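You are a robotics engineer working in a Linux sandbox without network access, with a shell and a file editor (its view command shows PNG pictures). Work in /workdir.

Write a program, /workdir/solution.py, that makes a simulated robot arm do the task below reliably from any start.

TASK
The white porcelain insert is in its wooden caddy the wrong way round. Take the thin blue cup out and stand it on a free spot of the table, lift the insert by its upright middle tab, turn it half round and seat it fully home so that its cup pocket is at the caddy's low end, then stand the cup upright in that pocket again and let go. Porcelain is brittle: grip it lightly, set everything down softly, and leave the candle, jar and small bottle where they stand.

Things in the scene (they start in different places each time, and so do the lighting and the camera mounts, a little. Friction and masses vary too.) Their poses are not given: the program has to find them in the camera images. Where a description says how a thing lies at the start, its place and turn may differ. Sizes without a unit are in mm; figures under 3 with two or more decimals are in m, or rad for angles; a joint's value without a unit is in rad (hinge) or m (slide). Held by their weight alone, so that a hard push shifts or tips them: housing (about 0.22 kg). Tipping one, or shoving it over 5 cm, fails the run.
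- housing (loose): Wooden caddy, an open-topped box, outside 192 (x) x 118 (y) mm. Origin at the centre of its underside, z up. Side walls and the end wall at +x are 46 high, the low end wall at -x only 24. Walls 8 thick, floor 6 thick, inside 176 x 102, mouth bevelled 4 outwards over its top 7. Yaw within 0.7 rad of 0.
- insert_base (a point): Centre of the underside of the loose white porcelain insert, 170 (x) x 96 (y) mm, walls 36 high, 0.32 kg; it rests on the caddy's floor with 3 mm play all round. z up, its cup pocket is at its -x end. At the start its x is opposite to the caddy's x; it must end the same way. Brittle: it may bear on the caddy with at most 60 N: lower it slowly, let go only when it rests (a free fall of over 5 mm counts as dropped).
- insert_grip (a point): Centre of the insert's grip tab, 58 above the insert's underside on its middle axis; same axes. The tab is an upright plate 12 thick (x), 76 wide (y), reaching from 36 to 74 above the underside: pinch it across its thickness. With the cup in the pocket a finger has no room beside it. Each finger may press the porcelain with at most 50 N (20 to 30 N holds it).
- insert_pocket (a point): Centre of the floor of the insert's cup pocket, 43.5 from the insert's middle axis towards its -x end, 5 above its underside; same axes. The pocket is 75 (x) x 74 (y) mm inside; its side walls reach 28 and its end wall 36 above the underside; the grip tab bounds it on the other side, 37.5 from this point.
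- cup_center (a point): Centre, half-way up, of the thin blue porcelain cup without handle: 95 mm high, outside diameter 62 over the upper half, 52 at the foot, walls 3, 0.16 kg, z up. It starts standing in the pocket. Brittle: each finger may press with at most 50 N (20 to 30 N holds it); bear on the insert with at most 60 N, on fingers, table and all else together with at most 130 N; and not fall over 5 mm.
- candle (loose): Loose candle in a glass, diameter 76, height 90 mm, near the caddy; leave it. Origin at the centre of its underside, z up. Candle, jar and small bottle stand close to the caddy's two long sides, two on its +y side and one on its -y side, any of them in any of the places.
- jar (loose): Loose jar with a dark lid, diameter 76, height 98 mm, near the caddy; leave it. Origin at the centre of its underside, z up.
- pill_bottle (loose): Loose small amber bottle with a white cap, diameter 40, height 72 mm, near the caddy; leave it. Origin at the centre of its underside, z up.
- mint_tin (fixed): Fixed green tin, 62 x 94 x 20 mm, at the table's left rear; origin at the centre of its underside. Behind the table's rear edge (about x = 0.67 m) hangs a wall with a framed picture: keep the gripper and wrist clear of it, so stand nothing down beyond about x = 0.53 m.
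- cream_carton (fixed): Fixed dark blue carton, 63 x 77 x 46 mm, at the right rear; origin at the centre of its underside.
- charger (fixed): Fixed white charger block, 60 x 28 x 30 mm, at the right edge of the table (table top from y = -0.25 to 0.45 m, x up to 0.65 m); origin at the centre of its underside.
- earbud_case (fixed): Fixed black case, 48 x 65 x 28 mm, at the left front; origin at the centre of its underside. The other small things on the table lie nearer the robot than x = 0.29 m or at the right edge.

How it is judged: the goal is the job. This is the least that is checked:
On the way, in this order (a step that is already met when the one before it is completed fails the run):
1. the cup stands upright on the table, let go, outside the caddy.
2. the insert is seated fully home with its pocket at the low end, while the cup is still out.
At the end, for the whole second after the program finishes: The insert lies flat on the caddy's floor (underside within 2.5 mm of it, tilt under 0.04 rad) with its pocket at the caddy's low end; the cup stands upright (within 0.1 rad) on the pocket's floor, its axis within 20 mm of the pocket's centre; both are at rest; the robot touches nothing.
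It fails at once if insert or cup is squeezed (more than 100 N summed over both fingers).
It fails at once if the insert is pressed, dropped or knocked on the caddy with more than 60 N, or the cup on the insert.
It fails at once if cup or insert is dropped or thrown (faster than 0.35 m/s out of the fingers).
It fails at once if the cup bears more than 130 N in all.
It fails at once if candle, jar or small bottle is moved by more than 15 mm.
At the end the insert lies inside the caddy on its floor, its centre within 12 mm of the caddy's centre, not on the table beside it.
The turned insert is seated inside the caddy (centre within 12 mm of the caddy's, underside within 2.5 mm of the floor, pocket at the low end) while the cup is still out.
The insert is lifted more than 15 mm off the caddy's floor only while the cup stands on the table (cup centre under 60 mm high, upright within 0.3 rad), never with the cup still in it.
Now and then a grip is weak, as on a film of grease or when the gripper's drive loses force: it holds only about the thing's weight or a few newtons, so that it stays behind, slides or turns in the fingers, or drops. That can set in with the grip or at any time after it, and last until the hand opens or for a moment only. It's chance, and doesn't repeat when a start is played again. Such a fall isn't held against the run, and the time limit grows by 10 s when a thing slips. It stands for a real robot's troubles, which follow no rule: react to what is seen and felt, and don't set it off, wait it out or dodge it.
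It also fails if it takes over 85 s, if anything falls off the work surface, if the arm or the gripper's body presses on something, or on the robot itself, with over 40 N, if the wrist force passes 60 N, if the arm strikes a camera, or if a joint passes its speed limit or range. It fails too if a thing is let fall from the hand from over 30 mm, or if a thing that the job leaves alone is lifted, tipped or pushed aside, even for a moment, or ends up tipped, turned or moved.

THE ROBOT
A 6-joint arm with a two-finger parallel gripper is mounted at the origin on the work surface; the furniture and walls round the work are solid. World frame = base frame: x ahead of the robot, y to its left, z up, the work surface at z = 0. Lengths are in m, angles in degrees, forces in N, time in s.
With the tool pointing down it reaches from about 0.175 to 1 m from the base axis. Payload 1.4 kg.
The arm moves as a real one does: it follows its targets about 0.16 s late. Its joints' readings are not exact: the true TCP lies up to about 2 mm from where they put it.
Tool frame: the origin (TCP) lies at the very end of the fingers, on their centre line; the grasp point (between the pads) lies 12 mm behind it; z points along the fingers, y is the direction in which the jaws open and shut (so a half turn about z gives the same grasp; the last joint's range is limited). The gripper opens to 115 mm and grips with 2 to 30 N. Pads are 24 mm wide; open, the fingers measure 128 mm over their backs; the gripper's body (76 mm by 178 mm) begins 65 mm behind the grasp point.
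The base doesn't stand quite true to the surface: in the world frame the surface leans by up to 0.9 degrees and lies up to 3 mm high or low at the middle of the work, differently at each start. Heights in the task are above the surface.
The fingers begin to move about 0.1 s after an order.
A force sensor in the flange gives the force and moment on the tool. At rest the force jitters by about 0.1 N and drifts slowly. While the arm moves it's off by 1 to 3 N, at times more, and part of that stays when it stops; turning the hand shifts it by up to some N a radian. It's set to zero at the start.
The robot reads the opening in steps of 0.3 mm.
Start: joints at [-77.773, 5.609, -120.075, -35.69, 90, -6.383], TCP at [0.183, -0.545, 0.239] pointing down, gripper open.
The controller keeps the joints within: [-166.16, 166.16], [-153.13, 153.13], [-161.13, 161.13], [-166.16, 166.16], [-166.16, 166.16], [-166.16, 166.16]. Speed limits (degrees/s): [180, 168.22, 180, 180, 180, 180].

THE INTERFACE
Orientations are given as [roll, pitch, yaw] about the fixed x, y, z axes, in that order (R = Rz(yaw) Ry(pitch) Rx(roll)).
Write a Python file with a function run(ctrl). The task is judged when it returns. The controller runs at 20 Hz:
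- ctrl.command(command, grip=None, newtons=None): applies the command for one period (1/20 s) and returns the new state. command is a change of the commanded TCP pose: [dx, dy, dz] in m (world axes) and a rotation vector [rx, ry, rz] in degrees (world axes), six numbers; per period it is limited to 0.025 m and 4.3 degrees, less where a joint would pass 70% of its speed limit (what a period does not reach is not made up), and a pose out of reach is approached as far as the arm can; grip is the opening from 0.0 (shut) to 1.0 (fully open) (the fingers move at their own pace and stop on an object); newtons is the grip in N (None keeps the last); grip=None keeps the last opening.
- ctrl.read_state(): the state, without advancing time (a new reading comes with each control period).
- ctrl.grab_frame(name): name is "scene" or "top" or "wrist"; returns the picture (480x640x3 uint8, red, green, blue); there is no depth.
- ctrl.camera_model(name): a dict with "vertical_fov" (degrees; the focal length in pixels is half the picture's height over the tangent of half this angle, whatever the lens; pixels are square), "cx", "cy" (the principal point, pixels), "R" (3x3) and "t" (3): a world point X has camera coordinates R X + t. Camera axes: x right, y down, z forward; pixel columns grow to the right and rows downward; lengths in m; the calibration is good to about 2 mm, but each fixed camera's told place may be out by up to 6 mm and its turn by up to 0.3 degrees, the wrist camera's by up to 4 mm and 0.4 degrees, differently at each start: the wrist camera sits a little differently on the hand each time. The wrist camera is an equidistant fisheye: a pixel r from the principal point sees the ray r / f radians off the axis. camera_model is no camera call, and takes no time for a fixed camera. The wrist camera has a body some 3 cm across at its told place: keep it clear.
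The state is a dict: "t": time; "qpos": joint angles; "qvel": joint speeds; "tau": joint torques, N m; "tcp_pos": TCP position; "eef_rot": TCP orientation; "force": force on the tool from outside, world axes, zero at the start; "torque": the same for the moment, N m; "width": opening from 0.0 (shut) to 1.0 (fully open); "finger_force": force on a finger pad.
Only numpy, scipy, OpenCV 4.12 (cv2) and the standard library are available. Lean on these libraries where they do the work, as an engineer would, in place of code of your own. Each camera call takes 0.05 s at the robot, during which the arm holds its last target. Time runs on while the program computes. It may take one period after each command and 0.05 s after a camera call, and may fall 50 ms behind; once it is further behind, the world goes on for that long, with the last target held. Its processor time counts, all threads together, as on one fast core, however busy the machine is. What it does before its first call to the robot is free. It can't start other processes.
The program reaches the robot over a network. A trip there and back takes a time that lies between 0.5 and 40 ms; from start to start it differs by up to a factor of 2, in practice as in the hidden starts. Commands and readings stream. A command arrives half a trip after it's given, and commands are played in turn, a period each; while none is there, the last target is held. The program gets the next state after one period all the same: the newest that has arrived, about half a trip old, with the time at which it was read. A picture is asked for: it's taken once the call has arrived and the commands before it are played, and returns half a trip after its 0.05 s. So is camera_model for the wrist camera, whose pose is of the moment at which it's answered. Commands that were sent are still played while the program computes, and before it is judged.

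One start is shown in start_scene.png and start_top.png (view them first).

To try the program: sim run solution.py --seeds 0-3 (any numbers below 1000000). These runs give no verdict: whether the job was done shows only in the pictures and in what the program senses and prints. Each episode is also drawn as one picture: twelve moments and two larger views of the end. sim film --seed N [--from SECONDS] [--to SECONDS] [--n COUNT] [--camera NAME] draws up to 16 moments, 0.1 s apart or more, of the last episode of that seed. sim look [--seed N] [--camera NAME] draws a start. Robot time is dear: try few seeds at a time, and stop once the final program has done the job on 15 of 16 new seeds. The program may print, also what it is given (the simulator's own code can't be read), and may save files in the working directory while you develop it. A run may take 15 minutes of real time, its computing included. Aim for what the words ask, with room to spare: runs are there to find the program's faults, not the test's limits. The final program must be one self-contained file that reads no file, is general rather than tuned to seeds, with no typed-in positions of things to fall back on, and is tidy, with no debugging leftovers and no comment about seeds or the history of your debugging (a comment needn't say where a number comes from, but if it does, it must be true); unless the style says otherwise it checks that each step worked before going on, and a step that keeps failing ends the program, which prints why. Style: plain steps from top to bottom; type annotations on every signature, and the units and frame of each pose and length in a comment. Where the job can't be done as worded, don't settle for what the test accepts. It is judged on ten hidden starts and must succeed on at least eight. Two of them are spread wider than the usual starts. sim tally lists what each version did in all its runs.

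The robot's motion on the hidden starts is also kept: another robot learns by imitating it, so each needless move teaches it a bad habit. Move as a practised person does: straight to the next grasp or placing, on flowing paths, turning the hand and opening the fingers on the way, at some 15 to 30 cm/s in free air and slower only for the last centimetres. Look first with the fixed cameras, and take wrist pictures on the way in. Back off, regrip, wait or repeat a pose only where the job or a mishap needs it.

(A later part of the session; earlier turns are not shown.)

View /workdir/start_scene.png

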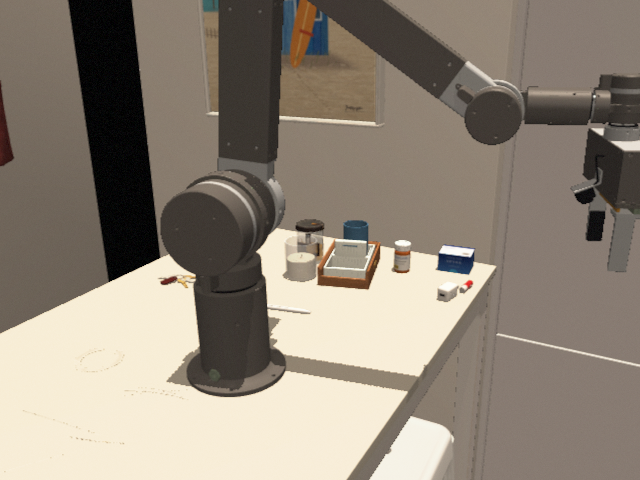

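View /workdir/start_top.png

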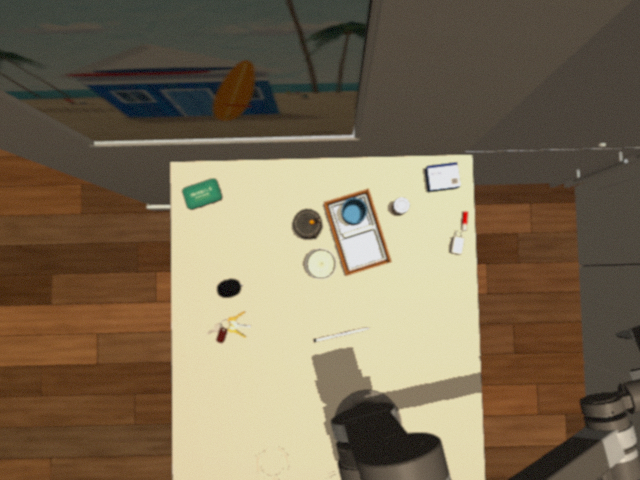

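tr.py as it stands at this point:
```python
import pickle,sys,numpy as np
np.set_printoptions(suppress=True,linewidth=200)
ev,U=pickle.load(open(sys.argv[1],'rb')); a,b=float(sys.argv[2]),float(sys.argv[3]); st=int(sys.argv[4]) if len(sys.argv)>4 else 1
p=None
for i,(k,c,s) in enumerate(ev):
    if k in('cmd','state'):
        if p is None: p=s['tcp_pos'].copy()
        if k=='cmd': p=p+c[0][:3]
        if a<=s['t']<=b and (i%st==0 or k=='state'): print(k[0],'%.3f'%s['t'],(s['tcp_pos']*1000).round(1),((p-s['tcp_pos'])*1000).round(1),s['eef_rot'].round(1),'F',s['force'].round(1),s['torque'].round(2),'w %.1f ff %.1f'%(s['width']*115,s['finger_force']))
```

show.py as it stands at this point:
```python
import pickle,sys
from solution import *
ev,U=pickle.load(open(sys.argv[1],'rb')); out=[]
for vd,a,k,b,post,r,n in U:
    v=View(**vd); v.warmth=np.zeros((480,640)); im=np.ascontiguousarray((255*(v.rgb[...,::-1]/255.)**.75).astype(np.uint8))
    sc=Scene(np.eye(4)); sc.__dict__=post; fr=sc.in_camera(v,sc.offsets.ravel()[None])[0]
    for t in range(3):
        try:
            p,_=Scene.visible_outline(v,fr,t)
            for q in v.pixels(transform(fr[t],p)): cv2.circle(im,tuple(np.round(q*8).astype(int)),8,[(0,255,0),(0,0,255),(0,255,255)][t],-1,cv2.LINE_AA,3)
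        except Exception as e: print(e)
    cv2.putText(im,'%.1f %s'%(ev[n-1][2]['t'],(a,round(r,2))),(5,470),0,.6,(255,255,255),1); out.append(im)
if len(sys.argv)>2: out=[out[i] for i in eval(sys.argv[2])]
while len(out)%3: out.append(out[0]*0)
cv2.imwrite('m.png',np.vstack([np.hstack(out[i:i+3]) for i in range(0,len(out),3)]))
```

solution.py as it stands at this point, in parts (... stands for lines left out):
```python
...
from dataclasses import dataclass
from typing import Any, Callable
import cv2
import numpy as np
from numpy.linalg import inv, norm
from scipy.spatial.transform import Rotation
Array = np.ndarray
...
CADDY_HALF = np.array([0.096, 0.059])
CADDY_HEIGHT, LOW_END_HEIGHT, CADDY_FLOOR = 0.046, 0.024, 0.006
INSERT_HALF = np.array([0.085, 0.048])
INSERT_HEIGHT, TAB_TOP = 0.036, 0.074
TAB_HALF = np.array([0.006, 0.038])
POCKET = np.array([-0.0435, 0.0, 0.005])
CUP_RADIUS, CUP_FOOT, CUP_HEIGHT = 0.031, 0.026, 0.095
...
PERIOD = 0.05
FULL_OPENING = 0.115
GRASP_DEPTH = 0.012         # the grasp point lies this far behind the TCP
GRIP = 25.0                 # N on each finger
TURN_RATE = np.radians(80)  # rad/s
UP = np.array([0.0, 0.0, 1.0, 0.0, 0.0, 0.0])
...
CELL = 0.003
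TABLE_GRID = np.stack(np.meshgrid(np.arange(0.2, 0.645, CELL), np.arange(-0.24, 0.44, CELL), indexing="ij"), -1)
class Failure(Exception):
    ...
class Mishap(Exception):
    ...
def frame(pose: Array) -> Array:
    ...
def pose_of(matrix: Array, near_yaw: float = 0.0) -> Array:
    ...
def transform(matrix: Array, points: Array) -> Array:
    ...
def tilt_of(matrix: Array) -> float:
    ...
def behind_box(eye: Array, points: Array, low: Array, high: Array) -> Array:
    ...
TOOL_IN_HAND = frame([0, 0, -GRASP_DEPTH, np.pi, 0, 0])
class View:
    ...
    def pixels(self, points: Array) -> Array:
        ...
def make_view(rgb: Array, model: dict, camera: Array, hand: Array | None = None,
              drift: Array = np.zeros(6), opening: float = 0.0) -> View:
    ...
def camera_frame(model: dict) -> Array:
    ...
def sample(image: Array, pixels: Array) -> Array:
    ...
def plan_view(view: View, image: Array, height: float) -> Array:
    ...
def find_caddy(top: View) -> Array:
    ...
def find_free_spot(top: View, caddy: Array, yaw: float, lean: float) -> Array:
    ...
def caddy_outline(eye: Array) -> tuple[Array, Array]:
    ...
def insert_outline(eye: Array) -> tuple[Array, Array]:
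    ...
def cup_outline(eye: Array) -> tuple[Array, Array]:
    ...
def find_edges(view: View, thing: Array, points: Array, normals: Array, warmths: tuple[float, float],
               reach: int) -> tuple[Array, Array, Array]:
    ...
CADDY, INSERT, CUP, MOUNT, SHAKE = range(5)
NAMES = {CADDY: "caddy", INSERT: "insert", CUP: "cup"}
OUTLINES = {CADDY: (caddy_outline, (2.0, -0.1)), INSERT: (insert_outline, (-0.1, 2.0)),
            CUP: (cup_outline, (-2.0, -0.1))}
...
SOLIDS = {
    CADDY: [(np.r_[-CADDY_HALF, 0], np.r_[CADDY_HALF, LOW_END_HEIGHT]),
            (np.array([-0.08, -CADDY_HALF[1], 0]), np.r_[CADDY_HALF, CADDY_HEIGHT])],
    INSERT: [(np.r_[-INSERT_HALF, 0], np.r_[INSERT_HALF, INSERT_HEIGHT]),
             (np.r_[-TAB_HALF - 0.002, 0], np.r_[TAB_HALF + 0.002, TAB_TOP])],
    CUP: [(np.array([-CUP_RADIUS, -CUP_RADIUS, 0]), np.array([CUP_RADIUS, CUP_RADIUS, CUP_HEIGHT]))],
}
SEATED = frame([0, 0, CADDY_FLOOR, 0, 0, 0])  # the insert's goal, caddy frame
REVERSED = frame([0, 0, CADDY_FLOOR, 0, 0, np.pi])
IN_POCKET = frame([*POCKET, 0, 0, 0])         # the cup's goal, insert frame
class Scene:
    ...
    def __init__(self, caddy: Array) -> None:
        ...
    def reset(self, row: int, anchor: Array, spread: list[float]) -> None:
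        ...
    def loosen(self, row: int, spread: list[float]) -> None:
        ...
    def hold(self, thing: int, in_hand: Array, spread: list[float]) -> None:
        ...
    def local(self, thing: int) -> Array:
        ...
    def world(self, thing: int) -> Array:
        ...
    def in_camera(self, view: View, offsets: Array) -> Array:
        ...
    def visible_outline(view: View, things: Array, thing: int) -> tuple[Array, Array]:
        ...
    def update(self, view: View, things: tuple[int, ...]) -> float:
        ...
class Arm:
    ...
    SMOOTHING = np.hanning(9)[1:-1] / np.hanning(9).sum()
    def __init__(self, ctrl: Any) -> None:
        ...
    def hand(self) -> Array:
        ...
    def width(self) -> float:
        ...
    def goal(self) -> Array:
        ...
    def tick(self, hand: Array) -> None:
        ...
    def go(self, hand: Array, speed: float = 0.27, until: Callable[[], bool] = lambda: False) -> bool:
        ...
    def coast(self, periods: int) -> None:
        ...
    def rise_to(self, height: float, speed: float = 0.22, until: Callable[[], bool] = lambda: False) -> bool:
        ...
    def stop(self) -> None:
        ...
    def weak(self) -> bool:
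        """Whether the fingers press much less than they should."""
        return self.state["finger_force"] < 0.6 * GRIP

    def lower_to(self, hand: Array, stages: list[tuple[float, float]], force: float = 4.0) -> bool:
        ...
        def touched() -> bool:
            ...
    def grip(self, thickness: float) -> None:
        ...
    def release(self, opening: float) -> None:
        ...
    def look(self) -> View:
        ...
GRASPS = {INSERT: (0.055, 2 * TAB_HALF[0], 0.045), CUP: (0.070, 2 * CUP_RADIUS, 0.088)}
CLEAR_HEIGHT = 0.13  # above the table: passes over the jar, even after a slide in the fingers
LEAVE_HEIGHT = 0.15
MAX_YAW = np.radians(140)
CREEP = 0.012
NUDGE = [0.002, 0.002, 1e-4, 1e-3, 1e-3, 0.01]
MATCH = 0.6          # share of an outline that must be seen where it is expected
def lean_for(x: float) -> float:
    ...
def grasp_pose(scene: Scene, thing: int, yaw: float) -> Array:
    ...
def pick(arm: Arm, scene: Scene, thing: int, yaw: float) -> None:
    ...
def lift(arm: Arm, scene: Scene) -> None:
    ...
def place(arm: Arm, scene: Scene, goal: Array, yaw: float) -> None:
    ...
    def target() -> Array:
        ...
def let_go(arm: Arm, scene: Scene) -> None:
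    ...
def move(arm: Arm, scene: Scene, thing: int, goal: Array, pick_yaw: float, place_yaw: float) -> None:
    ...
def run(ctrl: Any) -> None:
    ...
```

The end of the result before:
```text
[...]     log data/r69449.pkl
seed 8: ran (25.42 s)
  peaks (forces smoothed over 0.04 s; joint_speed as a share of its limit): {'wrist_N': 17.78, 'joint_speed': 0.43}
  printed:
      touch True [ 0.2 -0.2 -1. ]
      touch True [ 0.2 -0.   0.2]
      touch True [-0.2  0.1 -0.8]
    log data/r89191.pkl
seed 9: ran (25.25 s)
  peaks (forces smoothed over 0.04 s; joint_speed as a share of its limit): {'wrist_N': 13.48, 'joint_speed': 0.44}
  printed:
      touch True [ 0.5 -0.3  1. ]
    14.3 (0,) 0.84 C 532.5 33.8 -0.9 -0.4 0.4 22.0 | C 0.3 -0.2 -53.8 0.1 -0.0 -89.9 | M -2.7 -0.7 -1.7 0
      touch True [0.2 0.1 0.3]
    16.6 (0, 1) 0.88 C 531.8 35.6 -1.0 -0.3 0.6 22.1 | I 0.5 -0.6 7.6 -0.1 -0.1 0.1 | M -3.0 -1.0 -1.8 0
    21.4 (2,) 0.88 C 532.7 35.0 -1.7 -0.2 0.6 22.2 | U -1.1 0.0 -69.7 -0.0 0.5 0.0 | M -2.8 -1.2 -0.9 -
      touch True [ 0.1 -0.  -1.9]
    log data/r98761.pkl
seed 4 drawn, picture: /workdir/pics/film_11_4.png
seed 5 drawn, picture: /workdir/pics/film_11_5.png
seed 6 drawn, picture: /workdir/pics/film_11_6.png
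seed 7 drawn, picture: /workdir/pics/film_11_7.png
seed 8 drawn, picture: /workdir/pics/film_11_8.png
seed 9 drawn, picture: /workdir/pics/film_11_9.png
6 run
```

```bash
cd /workdir; sed -n '/seed 6: ran/,/log/p' o.txt; python3 tr.py data/r65953.pkl 6.0 8.7 2; python3 - <<'E'
import pickle,numpy as np
ev,U=pickle.load(open('data/r65953.pkl','rb'))
print([(round(s['t'],2),round(s['force'][2])) for k,c,s in ev if k=='cmd' and abs(s['force'][2])>7])
E
python3 show.py data/r65953.pkl "[0,1,2,3,4,6,7,8,10]"
```

View /workdir/m.png

```text
seed 6: ran (25.62 s, 0.07 s of it while the program computed)
  peaks (forces smoothed over 0.04 s; joint_speed as a share of its limit): {'wrist_N': 28.51, 'joint_speed': 0.57}
  printed:
    2.8 (0, 1, 2) 0.97 C 449.9 27.4 1.4 0.1 0.3 -10.3 | U 45.4 3.5 11.0 0.0 -0.0 -180.0 | M 0.0 -0.3 0.6 0.1
    6.2 (2,) 1.00 C 451.4 28.9 1.4 0.1 0.3 -10.3 | U -1.9 -0.0 -71.3 0.1 0.8 -0.0 | M -1.7 -1.2 0.2 0.
      touch True [ 0.8  0.3 -4.7]
    8.3 (0, 2) 1.00 C 450.6 28.1 1.9 0.3 0.5 -10.3 | U -153.4 133.2 0.1 0.0 0.2 -91.1 | M -1.7 -0.9 0.5 0.
    9.9 (0, 1) 0.96 C 450.5 28.0 2.1 0.2 0.4 -10.4 | I 1.1 0.2 6.0 -0.0 0.0 179.9 | M -1.7 -1.0 0.6 0.
    11.2 (0, 1) 1.00 C 450.5 28.2 2.2 0.2 0.5 -10.4 | I 0.1 -0.3 -54.7 0.1 0.0 -90.0 | M -2.1 -1.1 0.8 0.
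    14.6 (0,) 1.00 C 450.6 28.4 2.2 0.1 0.5 -10.4 | C 0.0 -0.2 -54.7 0.1 0.0 -90.0 | M -2.0 -1.0 0.8 0.
      touch True [ 0.3 -0.1  0.2]
    16.9 (0, 1) 0.88 C 450.6 28.2 2.1 0.2 0.5 -10.3 | I 1.1 0.2 6.4 -0.0 -0.1 0.1 | M -2.2 -1.1 0.8 0.
    18.9 (0, 1, 2) 1.00 C 450.5 27.8 1.9 0.1 0.5 -10.3 | U -153.3 132.9 -0.7 -0.3 0.1 -91.1 | M -2.6 -0.6 0.8 0.
    21.8 (2,) 1.00 C 450.6 27.8 1.9 0.1 0.5 -10.3 | U -2.2 0.2 -69.6 0.0 1.0 -0.0 | M -2.5 -0.7 0.8 0.
      touch True [-0.  -0.4 -0.3]
    23.5 (0, 2) 1.00 C 450.6 27.9 2.1 0.2 0.5 -10.3 | U -41.9 -0.9 10.7 -0.3 0.4 -1.2 | M -2.5 -0.8 0.8 0.
    24.2 (0, 1, 2) 1.00 C 450.7 27.9 2.1 0.1 0.5 -10.3 | U -42.0 -0.8 10.5 -0.1 0.5 -1.2 | M -2.5 -0.8 0.8 0.
    log data/r65953.pkl
c 6.075 [329.3 177.9 187.9] [ -8.2   6.6 -18.2] [-180.     0.2  -97.3] F [ 0.6 -1.3  0.4] [ 0.    0.02 -0.02] w 59.6 ff 22.8
s 6.183 [324.5 183.1 179.8] [ -3.5   1.4 -16.5] [-179.8    0.4 -100. ] F [ 1.3 -1.6 -0.4] [-0.02 -0.03 -0.01] w 59.6 ff 22.8
c 6.233 [323.2 183.7 174.1] [ -2.1   0.8 -17.3] [-179.9    0.3 -100.6] F [ 1.5 -0.9 -0. ] [-0.01 -0.05 -0.03] w 59.6 ff 22.8
c 6.333 [321.9 184.  164.5] [ -0.7   0.6 -21.3] [ 179.8    0.2 -101.2] F [ 1.7 -1.4 -1.4] [-0.04 -0.02 -0.02] w 59.6 ff 22.8
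c 6.433 [323.1 184.6 154.8] [ -1.6   0.  -26.2] [-179.9    0.3 -101.4] F [ 1.9 -0.8 -0.7] [-0.03 -0.03 -0.01] w 59.6 ff 22.8
c 6.533 [323.3 184.6 141. ] [ -1.4   0.1 -27.8] [-180.     0.2 -101.4] F [ 1.4 -2.2 -1.4] [-0.05 -0.04 -0.  ] w 59.6 ff 22.8
c 6.633 [323.4 184.6 125.7] [ -1.2   0.2 -27.1] [ 179.9   -0.1 -101.4] F [ 1.1 -2.9 -2.1] [-0.04 -0.03 -0.01] w 59.6 ff 22.8
c 6.733 [323.6 184.6 110.4] [ -1.1   0.3 -23.4] [ 179.8   -0.3 -101.5] F [ 2.7 -0.8 -1.1] [-0.03 -0.05 -0.03] w 59.6 ff 22.8
c 6.833 [323.4 184.5  96.4] [ -0.9   0.3 -18.1] [ 179.7   -0.5 -101.4] F [ 2.9 -1.7 -0.9] [-0.04 -0.05 -0.02] w 59.6 ff 22.8
c 6.933 [323.3 184.4  85.4] [ -0.8   0.5 -14.5] [ 179.6   -0.6 -101.5] F [ 2.3 -1.6 -0.5] [-0.04 -0.05 -0.03] w 59.6 ff 22.8
c 7.033 [323.4 184.5  77.3] [ -0.9   0.4 -10.9] [ 179.6   -0.6 -101.5] F [ 1.5 -1.3 -1.3] [-0.03 -0.04 -0.  ] w 59.6 ff 22.8
c 7.133 [323.4 184.5  71. ] [-0.9  0.4 -6.6] [ 179.6   -0.7 -101.5] F [ 2.1 -1.7 -1. ] [-0.04 -0.04 -0.01] w 59.6 ff 22.8
c 7.233 [323.1 184.3  67.3] [-0.6  0.6 -4. ] [ 179.6   -0.7 -101.5] F [ 2.  -1.9 -1.6] [-0.04 -0.06  0.  ] w 59.6 ff 22.8
c 7.333 [323.2 184.3  65.8] [-0.7  0.6 -3.7] [ 179.7   -0.7 -101.5] F [ 2.2 -1.5 -0.8] [-0.01 -0.05 -0.03] w 59.6 ff 22.8
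c 7.433 [323.5 184.4  64.8] [-1.   0.5 -3.9] [ 179.8   -0.6 -101.5] F [ 2.5 -1.5 -0.9] [-0.02 -0.06 -0.01] w 59.6 ff 22.8
c 7.533 [323.4 184.4  63.5] [-0.9  0.5 -3.7] [ 179.8   -0.6 -101.5] F [ 2.2 -2.2 -1.4] [-0.03 -0.05 -0.02] w 59.6 ff 22.8
c 7.633 [323.6 184.4  62.3] [-1.1  0.5 -3.7] [ 179.8   -0.6 -101.4] F [ 2.9 -2.   1.8] [-0.04 -0.08 -0.01] w 59.6 ff 22.8
c 7.733 [323.4 184.3  60.8] [-0.9  0.6 -3.4] [ 179.8   -0.7 -101.5] F [ 3.4 -1.9  2.2] [-0.05 -0.22 -0.03] w 59.6 ff 22.8
c 7.833 [323.2 184.3  59.3] [-0.7  0.6 -3.1] [ 179.7   -0.7 -101.4] F [ 3.2 -1.6  1.7] [-0.03 -0.18 -0.02] w 59.6 ff 22.8
c 7.933 [323.1 184.2  58. ] [-0.6  0.7 -3. ] [ 179.7   -0.7 -101.4] F [ 3.2 -2.1  2.1] [-0.05 -0.2  -0.01] w 59.3 ff 22.8
c 8.033 [323.3 184.4  57.1] [-0.8  0.5 -3.3] [ 179.8   -0.6 -101.5] F [-3.8 -5.1 22. ] [-0.58  1.79  0.06] w 59.3 ff 24.9
c 8.133 [324.2 184.9  57.1] [-1.7  0.  -1.8] [ 179.9   -0.5 -101.5] F [-5.2 -5.3 30.3] [-0.66  2.27  0.07] w 59.3 ff 24.8
c 8.233 [322.4 184.2  55.6] [ 0.1  0.7 -0.3] [ 179.6   -0.7 -101.4] F [ 2.1 -2.2 -0.3] [-0.05 -0.02 -0.01] w 68.2 ff 0.0
s 8.350 [322.4 184.1  55.5] [ 0.1  0.8 -0.2] [ 179.6   -0.7 -101.4] F [ 2.3 -1.8  0.2] [-0.04 -0.06 -0.03] w 84.2 ff 0.0
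c 8.400 [322.3 184.1  55.5] [0.2 0.8 0.1] [ 179.6   -0.7 -101.4] F [ 2.5 -1.6  0.2] [-0.04 -0.06 -0.01] w 86.8 ff 0.0
c 8.500 [322.2 184.   55.7] [0.3 0.9 5.4] [ 179.5   -0.8 -101.5] F [ 2.3 -1.5 -0.1] [-0.03 -0.06 -0.03] w 87.8 ff 0.0
c 8.600 [321.3 183.7  57.7] [ 1.2  1.2 18.3] [ 179.3   -0.9 -101.4] F [ 1.8 -1.5 -0.5] [-0.05 -0.07 -0.03] w 87.8 ff 0.0
c 8.700 [320.2 183.3  66. ] [ 2.3  1.6 29.9] [ 179.    -1.  -101.4] F [ 2.3 -2.   0.2] [-0.05 -0.08 -0.01] w 88.2 ff 0.0
[(8.03, 22), (8.08, 28), (8.13, 30), (16.63, 11), (16.68, 13), (16.73, 15), (23.27, 8), (23.32, 17)]
```

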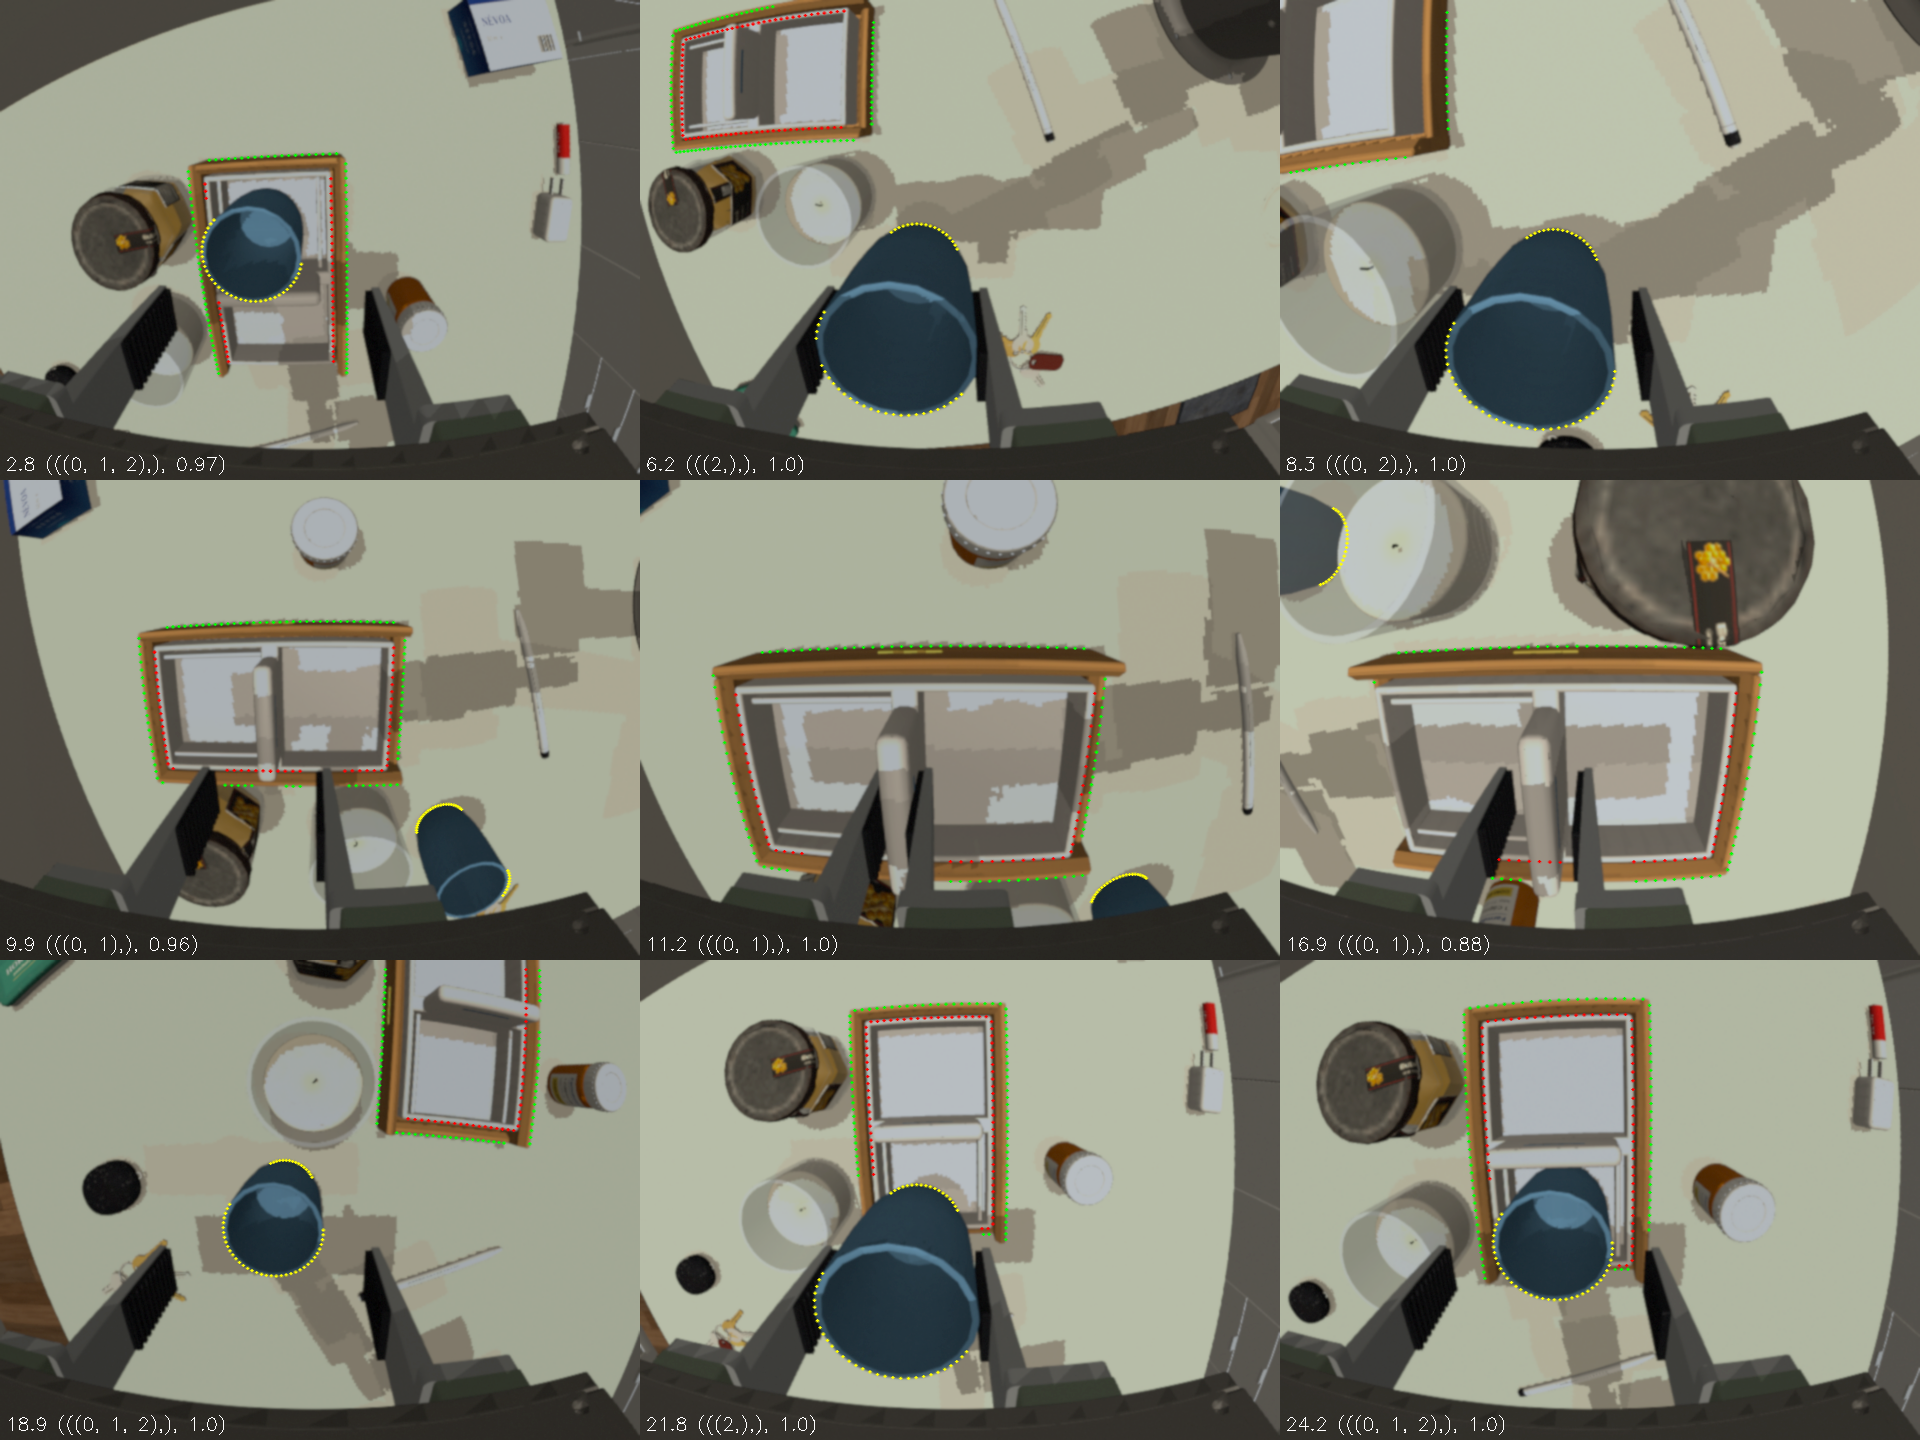

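```bash
cd /workdir; cat > weak.py <<'E'
import pickle,numpy as np,glob,sys,os
for f in sys.argv[1:] or sorted(glob.glob('data/r*.pkl'),key=os.path.getmtime):
    ev,U=pickle.load(open(f,'rb')); run=[]; out=[]
    for k,c,s in ev+[('cmd',(0,1),None)]:
        if k!='cmd': continue
        if c[1]==0 and (s['finger_force']>1 or run): run.append((s['t'],s['finger_force'],s['tcp_pos'][2]))
        elif run:
            r=np.array(run); run=[]; w=r[1:][r[1:,1]<24.4]
            out.append('[%.1f-%.1f %.1f..%.1f'%(r[0,0],r[-1,0],r[1:,1].min(),r[1:,1].max())+(' WEAK %.2f-%.2f z+%.0f'%(w[0,0],w[-1,0],1000*(w[0,2]-r[0,2])) if len(w) else '')+']')
    print(f,*out)
E
python3 weak.py
```

```text
data/r92146.pkl [4.1-7.6 24.9..25.0] [10.4-16.1 24.9..25.2] [19.4-22.7 25.0..25.0]
data/r98392.pkl
data/r101044.pkl [4.2-7.9 24.8..25.0] [10.8-12.0 0.0..25.0 WEAK 11.03-12.03 z+-0]
data/r90445.pkl [4.5-8.2 24.9..25.0] [11.1-16.6 25.0..25.0] [19.9-22.9 24.9..25.0]
data/r93247.pkl [3.9-7.5 25.0..25.0] [10.4-15.9 25.0..25.0] [19.3-22.3 25.0..25.0]
data/r93171.pkl [4.1-7.7 24.9..25.0] [10.8-16.4 25.0..25.1] [19.7-23.3 24.9..25.0]
data/r69449.pkl [4.4-8.2 24.9..25.0] [11.1-16.4 25.0..25.0] [19.8-22.9 24.9..25.0]
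data/r65953.pkl [3.9-8.0 22.8..25.0 WEAK 4.17-7.98 z+0] [11.1-16.6 25.0..25.0] [20.0-23.2 25.0..25.0]
data/r98761.pkl [4.3-7.9 25.0..25.0] [10.8-16.3 25.0..25.0] [19.7-22.9 25.0..25.0]
data/r89191.pkl [4.5-8.1 24.9..25.0] [11.1-16.6 25.0..25.0] [20.0-23.1 25.0..25.0]
```

```bash
cd /workdir; sed -i 's/< 0.6 \* GRIP$/< 0.96 * GRIP/; s/press much less than/press less than/' solution.py; python3 - <<'E'
s=open('wrap.txt').read()
s=s.replace('''        r=s.c.command(cmd,grip=grip,newtons=newtons); s.ev''','''        g=grip
        if grip==0 and s.last!=0: s.n+=1; s.k=0
        s.last=grip; s.k+=1
        key=int(abs([e for e in s.ev if e[0]=='model' and e[1]=='top'][0][2]['t'][0])*1e6)
        if key in _DROP and _DROP[key][0]==s.n and 0<=s.k-_DROP[key][1]<5:
            if s.k==_DROP[key][1]: s.w=s.ev[-1][2]['width']+.03
            g=s.w
        r=s.c.command(cmd,grip=g,newtons=newtons); s.ev''').replace("s.ev=[]","s.ev=[]; s.n=0; s.k=0; s.last=1")
open('wrap.txt','w').write(s)
E
(cat solution.py wrap.txt; echo "_DROP={93247:(1,28),93171:(2,26),65953:(3,26),69449:(2,48),89191:(1,36),98761:(2,66)}; _VERB=False") > dev.py; mkdir -p data/ok; cp data/r*.pkl data/ok; sim run dev.py --seeds 4-9
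```

```text
seed 4: ran (8.12 s)
  peaks (forces smoothed over 0.04 s; joint_speed as a share of its limit): {'wrist_N': 2.43, 'joint_speed': 0.51}
  printed:
    MISHAP 5.31 cup: it slipped out of the fingers
    GAVE UP
    log data/r93247.pkl
seed 5: ran (31.32 s, 0.06 s of it while the program computed)
  peaks (forces smoothed over 0.04 s; joint_speed as a share of its limit): {'wrist_N': 14.87, 'joint_speed': 0.57}
  printed:
      touch True [ 0.8 -0.   0.8]
    MISHAP 12.22 insert: it slipped out of the fingers
      touch True [ 0.5 -0.1  0.4]
    MISHAP 24.75 cup: the grip is weak
      touch True [0.2 0.1 0.4]
    log data/r93171.pkl
seed 6: ran (23.69 s)
  peaks (forces smoothed over 0.04 s; joint_speed as a share of its limit): {'wrist_N': 24.7, 'joint_speed': 0.57}
  printed:
      touch True [1.3 0.5 1.4]
      touch True [ 0.3 -0.1  0.2]
    MISHAP 20.86 cup: it slipped out of the fingers
    GAVE UP
    log data/r65953.pkl
seed 7: ran (12.03 s)
  peaks (forces smoothed over 0.04 s; joint_speed as a share of its limit): {'wrist_N': 2.32, 'joint_speed': 0.52}
  printed:
    MISHAP 5.66 cup: the grip is weak
    MISHAP 8.92 cup: it slipped out of the fingers
    GAVE UP
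    log data/r69449.pkl
seed 8: ran (9.15 s)
  peaks (forces smoothed over 0.04 s; joint_speed as a share of its limit): {'wrist_N': 2.15, 'joint_speed': 0.43}
  printed:
    MISHAP 6.32 cup: it slipped out of the fingers
    GAVE UP
    log data/r89191.pkl
seed 9: ran (17.15 s)
  peaks (forces smoothed over 0.04 s; joint_speed as a share of its limit): {'wrist_N': 13.48, 'joint_speed': 0.44}
  printed:
      touch True [ 0.5 -0.3  1. ]
    MISHAP 14.18 insert: it slipped out of the fingers
    GAVE UP
    log data/r98761.pkl
seed 4 drawn, picture: /workdir/pics/film_17_4.png
seed 5 drawn, picture: /workdir/pics/film_17_5.png
seed 6 drawn, picture: /workdir/pics/film_17_6.png
seed 7 drawn, picture: /workdir/pics/film_17_7.png
seed 8 drawn, picture: /workdir/pics/film_17_8.png
seed 9 drawn, picture: /workdir/pics/film_17_9.png
6 run
```

```bash
cd /workdir; mkdir -p data/drop; for k in 93247 93171 65953 69449 89191 98761; do cp data/r$k.pkl data/drop; done; python3 weak.py data/drop/*; python3 tr.py data/r69449.pkl 5.2 7.6 2;python3 tr.py data/r93171.pkl 24.3 26 2; python3 - <<'E'
import pickle,numpy as np,cv2
o=[]
for k in (93247,65953,69449,89191,98761):
    ev,U=pickle.load(open(f'data/r{k}.pkl','rb')); F=[e[2] for e in ev if e[0]=='frame']
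    o.append(np.hstack([F[-3],F[-2],cv2.resize(F[-1][160:340,240:480],(640,480))])[...,::-1])
cv2.imwrite('m.png',cv2.resize(np.vstack(o),None,fx=.8,fy=.8))
E
```

View /workdir/m.png

```text
data/drop/r65953.pkl [3.9-7.6 24.9..25.0] [10.6-16.1 25.0..25.1] [19.5-20.9 0.0..25.0 WEAK 20.56-20.86 z+122]
data/drop/r69449.pkl [4.4-5.4 4.1..25.0 WEAK 4.56-5.41 z+0] [6.4-8.9 0.0..25.0 WEAK 8.57-8.92 z+115]
data/drop/r89191.pkl [4.5-6.3 0.0..25.0 WEAK 6.02-6.32 z+117]
data/drop/r93171.pkl [4.1-7.7 24.9..25.0] [10.8-12.2 0.0..25.0 WEAK 11.93-12.22 z+118] [14.5-20.0 25.0..25.1] [23.4-24.5 7.2..25.0 WEAK 23.65-24.50 z+0] [25.5-29.0 25.0..25.0]
data/drop/r93247.pkl [3.9-5.3 0.0..25.0 WEAK 5.01-5.31 z+119]
data/drop/r98761.pkl [4.3-7.9 25.0..25.0] [10.8-14.2 0.0..25.0 WEAK 13.88-14.18 z+124]
c 5.258 [539.1 109.3  69.8] [-0.   0.  -1.9] [-180.    -3.3  -22.9] F [-2.3  2.   1. ] [0.18 0.02 0.03] w 60.0 ff 4.1
c 5.358 [539.1 109.3  68.6] [-0.   0.  -1.8] [-180.    -3.3  -22.9] F [-2.4  1.9  0.5] [0.21 0.01 0.03] w 60.0 ff 4.1
c 5.458 [539.1 109.3  67.4] [-0.   0.  -1.8] [-180.    -3.3  -22.9] F [-1.8  2.3  0.7] [0.2  0.02 0.03] w 59.6 ff 4.1
c 5.558 [539.  109.3  66.2] [ 0.   0.1 -1.5] [180.   -3.3 -22.9] F [-2.7  2.  -0. ] [0.06 0.09 0.05] w 63.2 ff 0.0
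c 5.658 [538.9 109.2  65.1] [ 0.1  0.2 -0.7] [180.   -3.3 -22.9] F [-2.4  1.7 -0. ] [0.06 0.07 0.03] w 77.0 ff 0.0
s 5.717 [539.  109.2  64.7] [ 0.1  0.2 -0.3] [180.   -3.3 -22.9] F [-2.2  1.5  0.2] [0.06 0.07 0.03] w 84.6 ff 0.0
c 5.817 [538.9 109.2  64.4] [-0.1  0.2  0.8] [180.   -3.3 -22.9] F [-2.4  1.7  0.6] [0.07 0.07 0.04] w 87.5 ff 0.0
c 5.917 [538.8 109.2  64.4] [-0.5  0.4  3. ] [180.   -3.3 -22.9] F [-2.4  2.   0.5] [0.07 0.06 0.03] w 87.8 ff 0.0
c 6.017 [537.9 109.2  65.2] [0.  0.4 3.9] [179.9  -3.  -22.9] F [-2.2  1.5  0.3] [0.05 0.07 0.02] w 88.2 ff 0.0
c 6.117 [538.  109.4  68. ] [-0.2  0.2  1.3] [180.   -2.9 -22.9] F [-2.4  1.1 -0.3] [0.05 0.09 0.02] w 88.2 ff 0.0
c 6.217 [538.4 109.5  69.8] [-0.5  0.1 -0.5] [-180.    -2.9  -22.9] F [-2.5  2.2 -0.3] [0.07 0.09 0.04] w 84.6 ff 0.0
c 6.317 [538.2 109.5  69.8] [-0.3  0.1 -0.5] [-180.    -2.9  -22.9] F [-2.6  1.9 -0. ] [0.06 0.07 0.04] w 70.8 ff 0.0
c 6.417 [538.1 109.5  69.7] [-0.3  0.1 -0.5] [-180.    -2.8  -22.9] F [-2.6  1.8  0.8] [0.08 0.01 0.03] w 59.6 ff 25.0
c 6.517 [538.2 109.5  69.8] [-0.3  0.1 -0.2] [-180.    -2.8  -22.9] F [-2.4  1.8  0.3] [0.1  0.03 0.02] w 59.6 ff 25.0
c 6.617 [538.1 109.5  69.7] [-0.2  0.1  3.8] [-180.    -2.8  -22.9] F [-1.7  1.8  1.5] [ 0.12 -0.12  0.02] w 59.6 ff 25.0
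c 6.717 [536.9 109.4  70.6] [ 0.9  0.2 14.1] [179.9  -2.5 -22.9] F [-2.6  1.7 -2.8] [0.08 0.07 0.05] w 59.6 ff 25.0
c 6.817 [536.5 109.4  77.6] [ 1.4  0.2 23.1] [179.8  -2.4 -22.9] F [-2.   1.2 -2.4] [0.07 0.08 0.03] w 59.6 ff 25.0
c 6.917 [536.3 109.3  91.4] [ 1.5  0.3 27.7] [179.8  -2.5 -22.9] F [-2.4  1.  -2.5] [0.05 0.09 0.03] w 59.6 ff 25.0
c 7.017 [536.8 109.4 109.1] [ 1.1  0.2 29.6] [179.9  -2.6 -22.9] F [-3.   2.2 -1.7] [0.07 0.1  0.03] w 59.6 ff 25.0
c 7.117 [537.2 109.4 128.7] [ 0.6  0.2 29.8] [180.   -2.7 -22.9] F [-2.9  1.8 -1.9] [0.07 0.08 0.02] w 59.6 ff 25.0
c 7.217 [537.4 109.5 148.6] [-1.3  0.8 27.6] [180.   -2.8 -22.9] F [-2.   1.6 -2. ] [0.06 0.09 0.04] w 59.6 ff 25.0
c 7.317 [536.9 109.5 167.8] [-9.6  4.2 18.3] [-179.9   -2.9  -23.7] F [-1.5  2.2 -0.9] [0.05 0.06 0.03] w 59.6 ff 25.0
c 7.417 [532.6 111.5 182.7] [-21.1   8.4   5.3] [-179.8   -3.1  -26.6] F [-2.   0.9 -1.6] [ 0.03 -0.02  0.05] w 59.6 ff 25.0
c 7.517 [521.1 116.3 189.5] [-27.2  10.5  -1.5] [-179.7   -3.1  -32. ] F [-1.4  1.  -1. ] [0.03 0.03 0.03] w 59.6 ff 25.0
c 24.300 [499.7 305.9  56.5] [-0.1  0.  -2.1] [-180.    -0.   -17.2] F [-2.4 -2.9  0.8] [-0.18  0.13  0.13] w 59.6 ff 7.2
c 24.400 [499.7 305.9  55.2] [-0.1  0.  -1.9] [-180.    -0.   -17.2] F [-2.4 -2.2  0.6] [-0.07  0.12  0.13] w 59.6 ff 7.2
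c 24.500 [499.8 305.9  54.1] [-0.2  0.  -2. ] [-180.    -0.   -17.2] F [-2.4 -2.5  0.6] [-0.04  0.11  0.14] w 59.6 ff 7.2
c 24.600 [499.8 305.9  52.9] [-0.2 -0.  -1.9] [-180.    -0.   -17.2] F [-2.5 -2.5  0.6] [-0.03  0.1   0.14] w 59.6 ff 7.2
c 24.700 [499.5 305.8  51.5] [ 0.1  0.1 -1.1] [180.    0.  -17.2] F [-2.4 -2.7  0.2] [-0.15  0.15  0.12] w 69.5 ff 0.0
s 24.800 [499.5 305.8  50.7] [ 0.1  0.1 -0.3] [180.    0.  -17.2] F [-2.1 -2.7  0.1] [-0.15  0.12  0.11] w 83.6 ff 0.0
c 24.850 [499.5 305.8  50.5] [-0.   0.2  0.1] [180.    0.  -17.2] F [-1.8 -3.   0.1] [-0.15  0.12  0.12] w 86.5 ff 0.0
c 24.950 [499.5 305.8  50.4] [-1.   0.6  2.1] [180.    0.  -17.2] F [-1.9 -2.7  0.3] [-0.15  0.11  0.11] w 87.8 ff 0.0
c 25.050 [499.3 306.1  51.1] [-2.1  0.8  4. ] [180.    0.  -17.2] F [-1.8 -2.3 -0.1] [-0.16  0.1   0.11] w 87.8 ff 0.0
c 25.150 [498.2 306.6  53.4] [-1.5  0.5  2.7] [180.    0.  -17.2] F [-2.  -3.6 -0.2] [-0.18  0.11  0.11] w 88.2 ff 0.0
c 25.250 [497.5 307.   55.8] [-0.7  0.1  0.2] [-179.9   -0.1  -17.2] F [-2.3 -3.1 -0.3] [-0.18  0.14  0.11] w 88.2 ff 0.0
c 25.350 [497.2 307.2  56.6] [-0.5 -0.1 -0.6] [-179.9   -0.1  -17.2] F [-2.3 -2.6 -0.5] [-0.18  0.14  0.12] w 78.3 ff 0.0
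c 25.450 [497.1 307.2  56.5] [-0.3 -0.1 -0.5] [-180.    -0.   -17.2] F [-2.4 -2.6 -0.4] [-0.17  0.13  0.13] w 62.9 ff 0.0
c 25.550 [497.1 307.1  56.6] [-0.4  0.  -0.5] [-180.    -0.1  -17.2] F [-2.1 -2.7 -0. ] [-0.12  0.03  0.11] w 59.6 ff 25.0
c 25.650 [497.1 307.1  56.5] [-0.3 -0.   1. ] [-180.    -0.1  -17.2] F [-2.1 -2.5 -0. ] [-0.09  0.02  0.11] w 59.6 ff 25.0
c 25.750 [496.6 306.9  56.6] [0.1 0.2 8.5] [180.    0.  -17.2] F [-2.  -2.2 -1.7] [-0.12  0.07  0.12] w 59.6 ff 25.0
c 25.850 [495.1 306.1  59.4] [ 1.7  0.9 19.6] [179.7   0.3 -17.2] F [-1.9 -2.2 -3.1] [-0.15  0.13  0.13] w 59.6 ff 25.0
c 25.950 [495.  306.1  70.3] [ 1.7  1.  26.3] [179.7   0.3 -17.2] F [-2.7 -3.2 -3. ] [-0.15  0.1   0.11] w 59.6 ff 25.0
```

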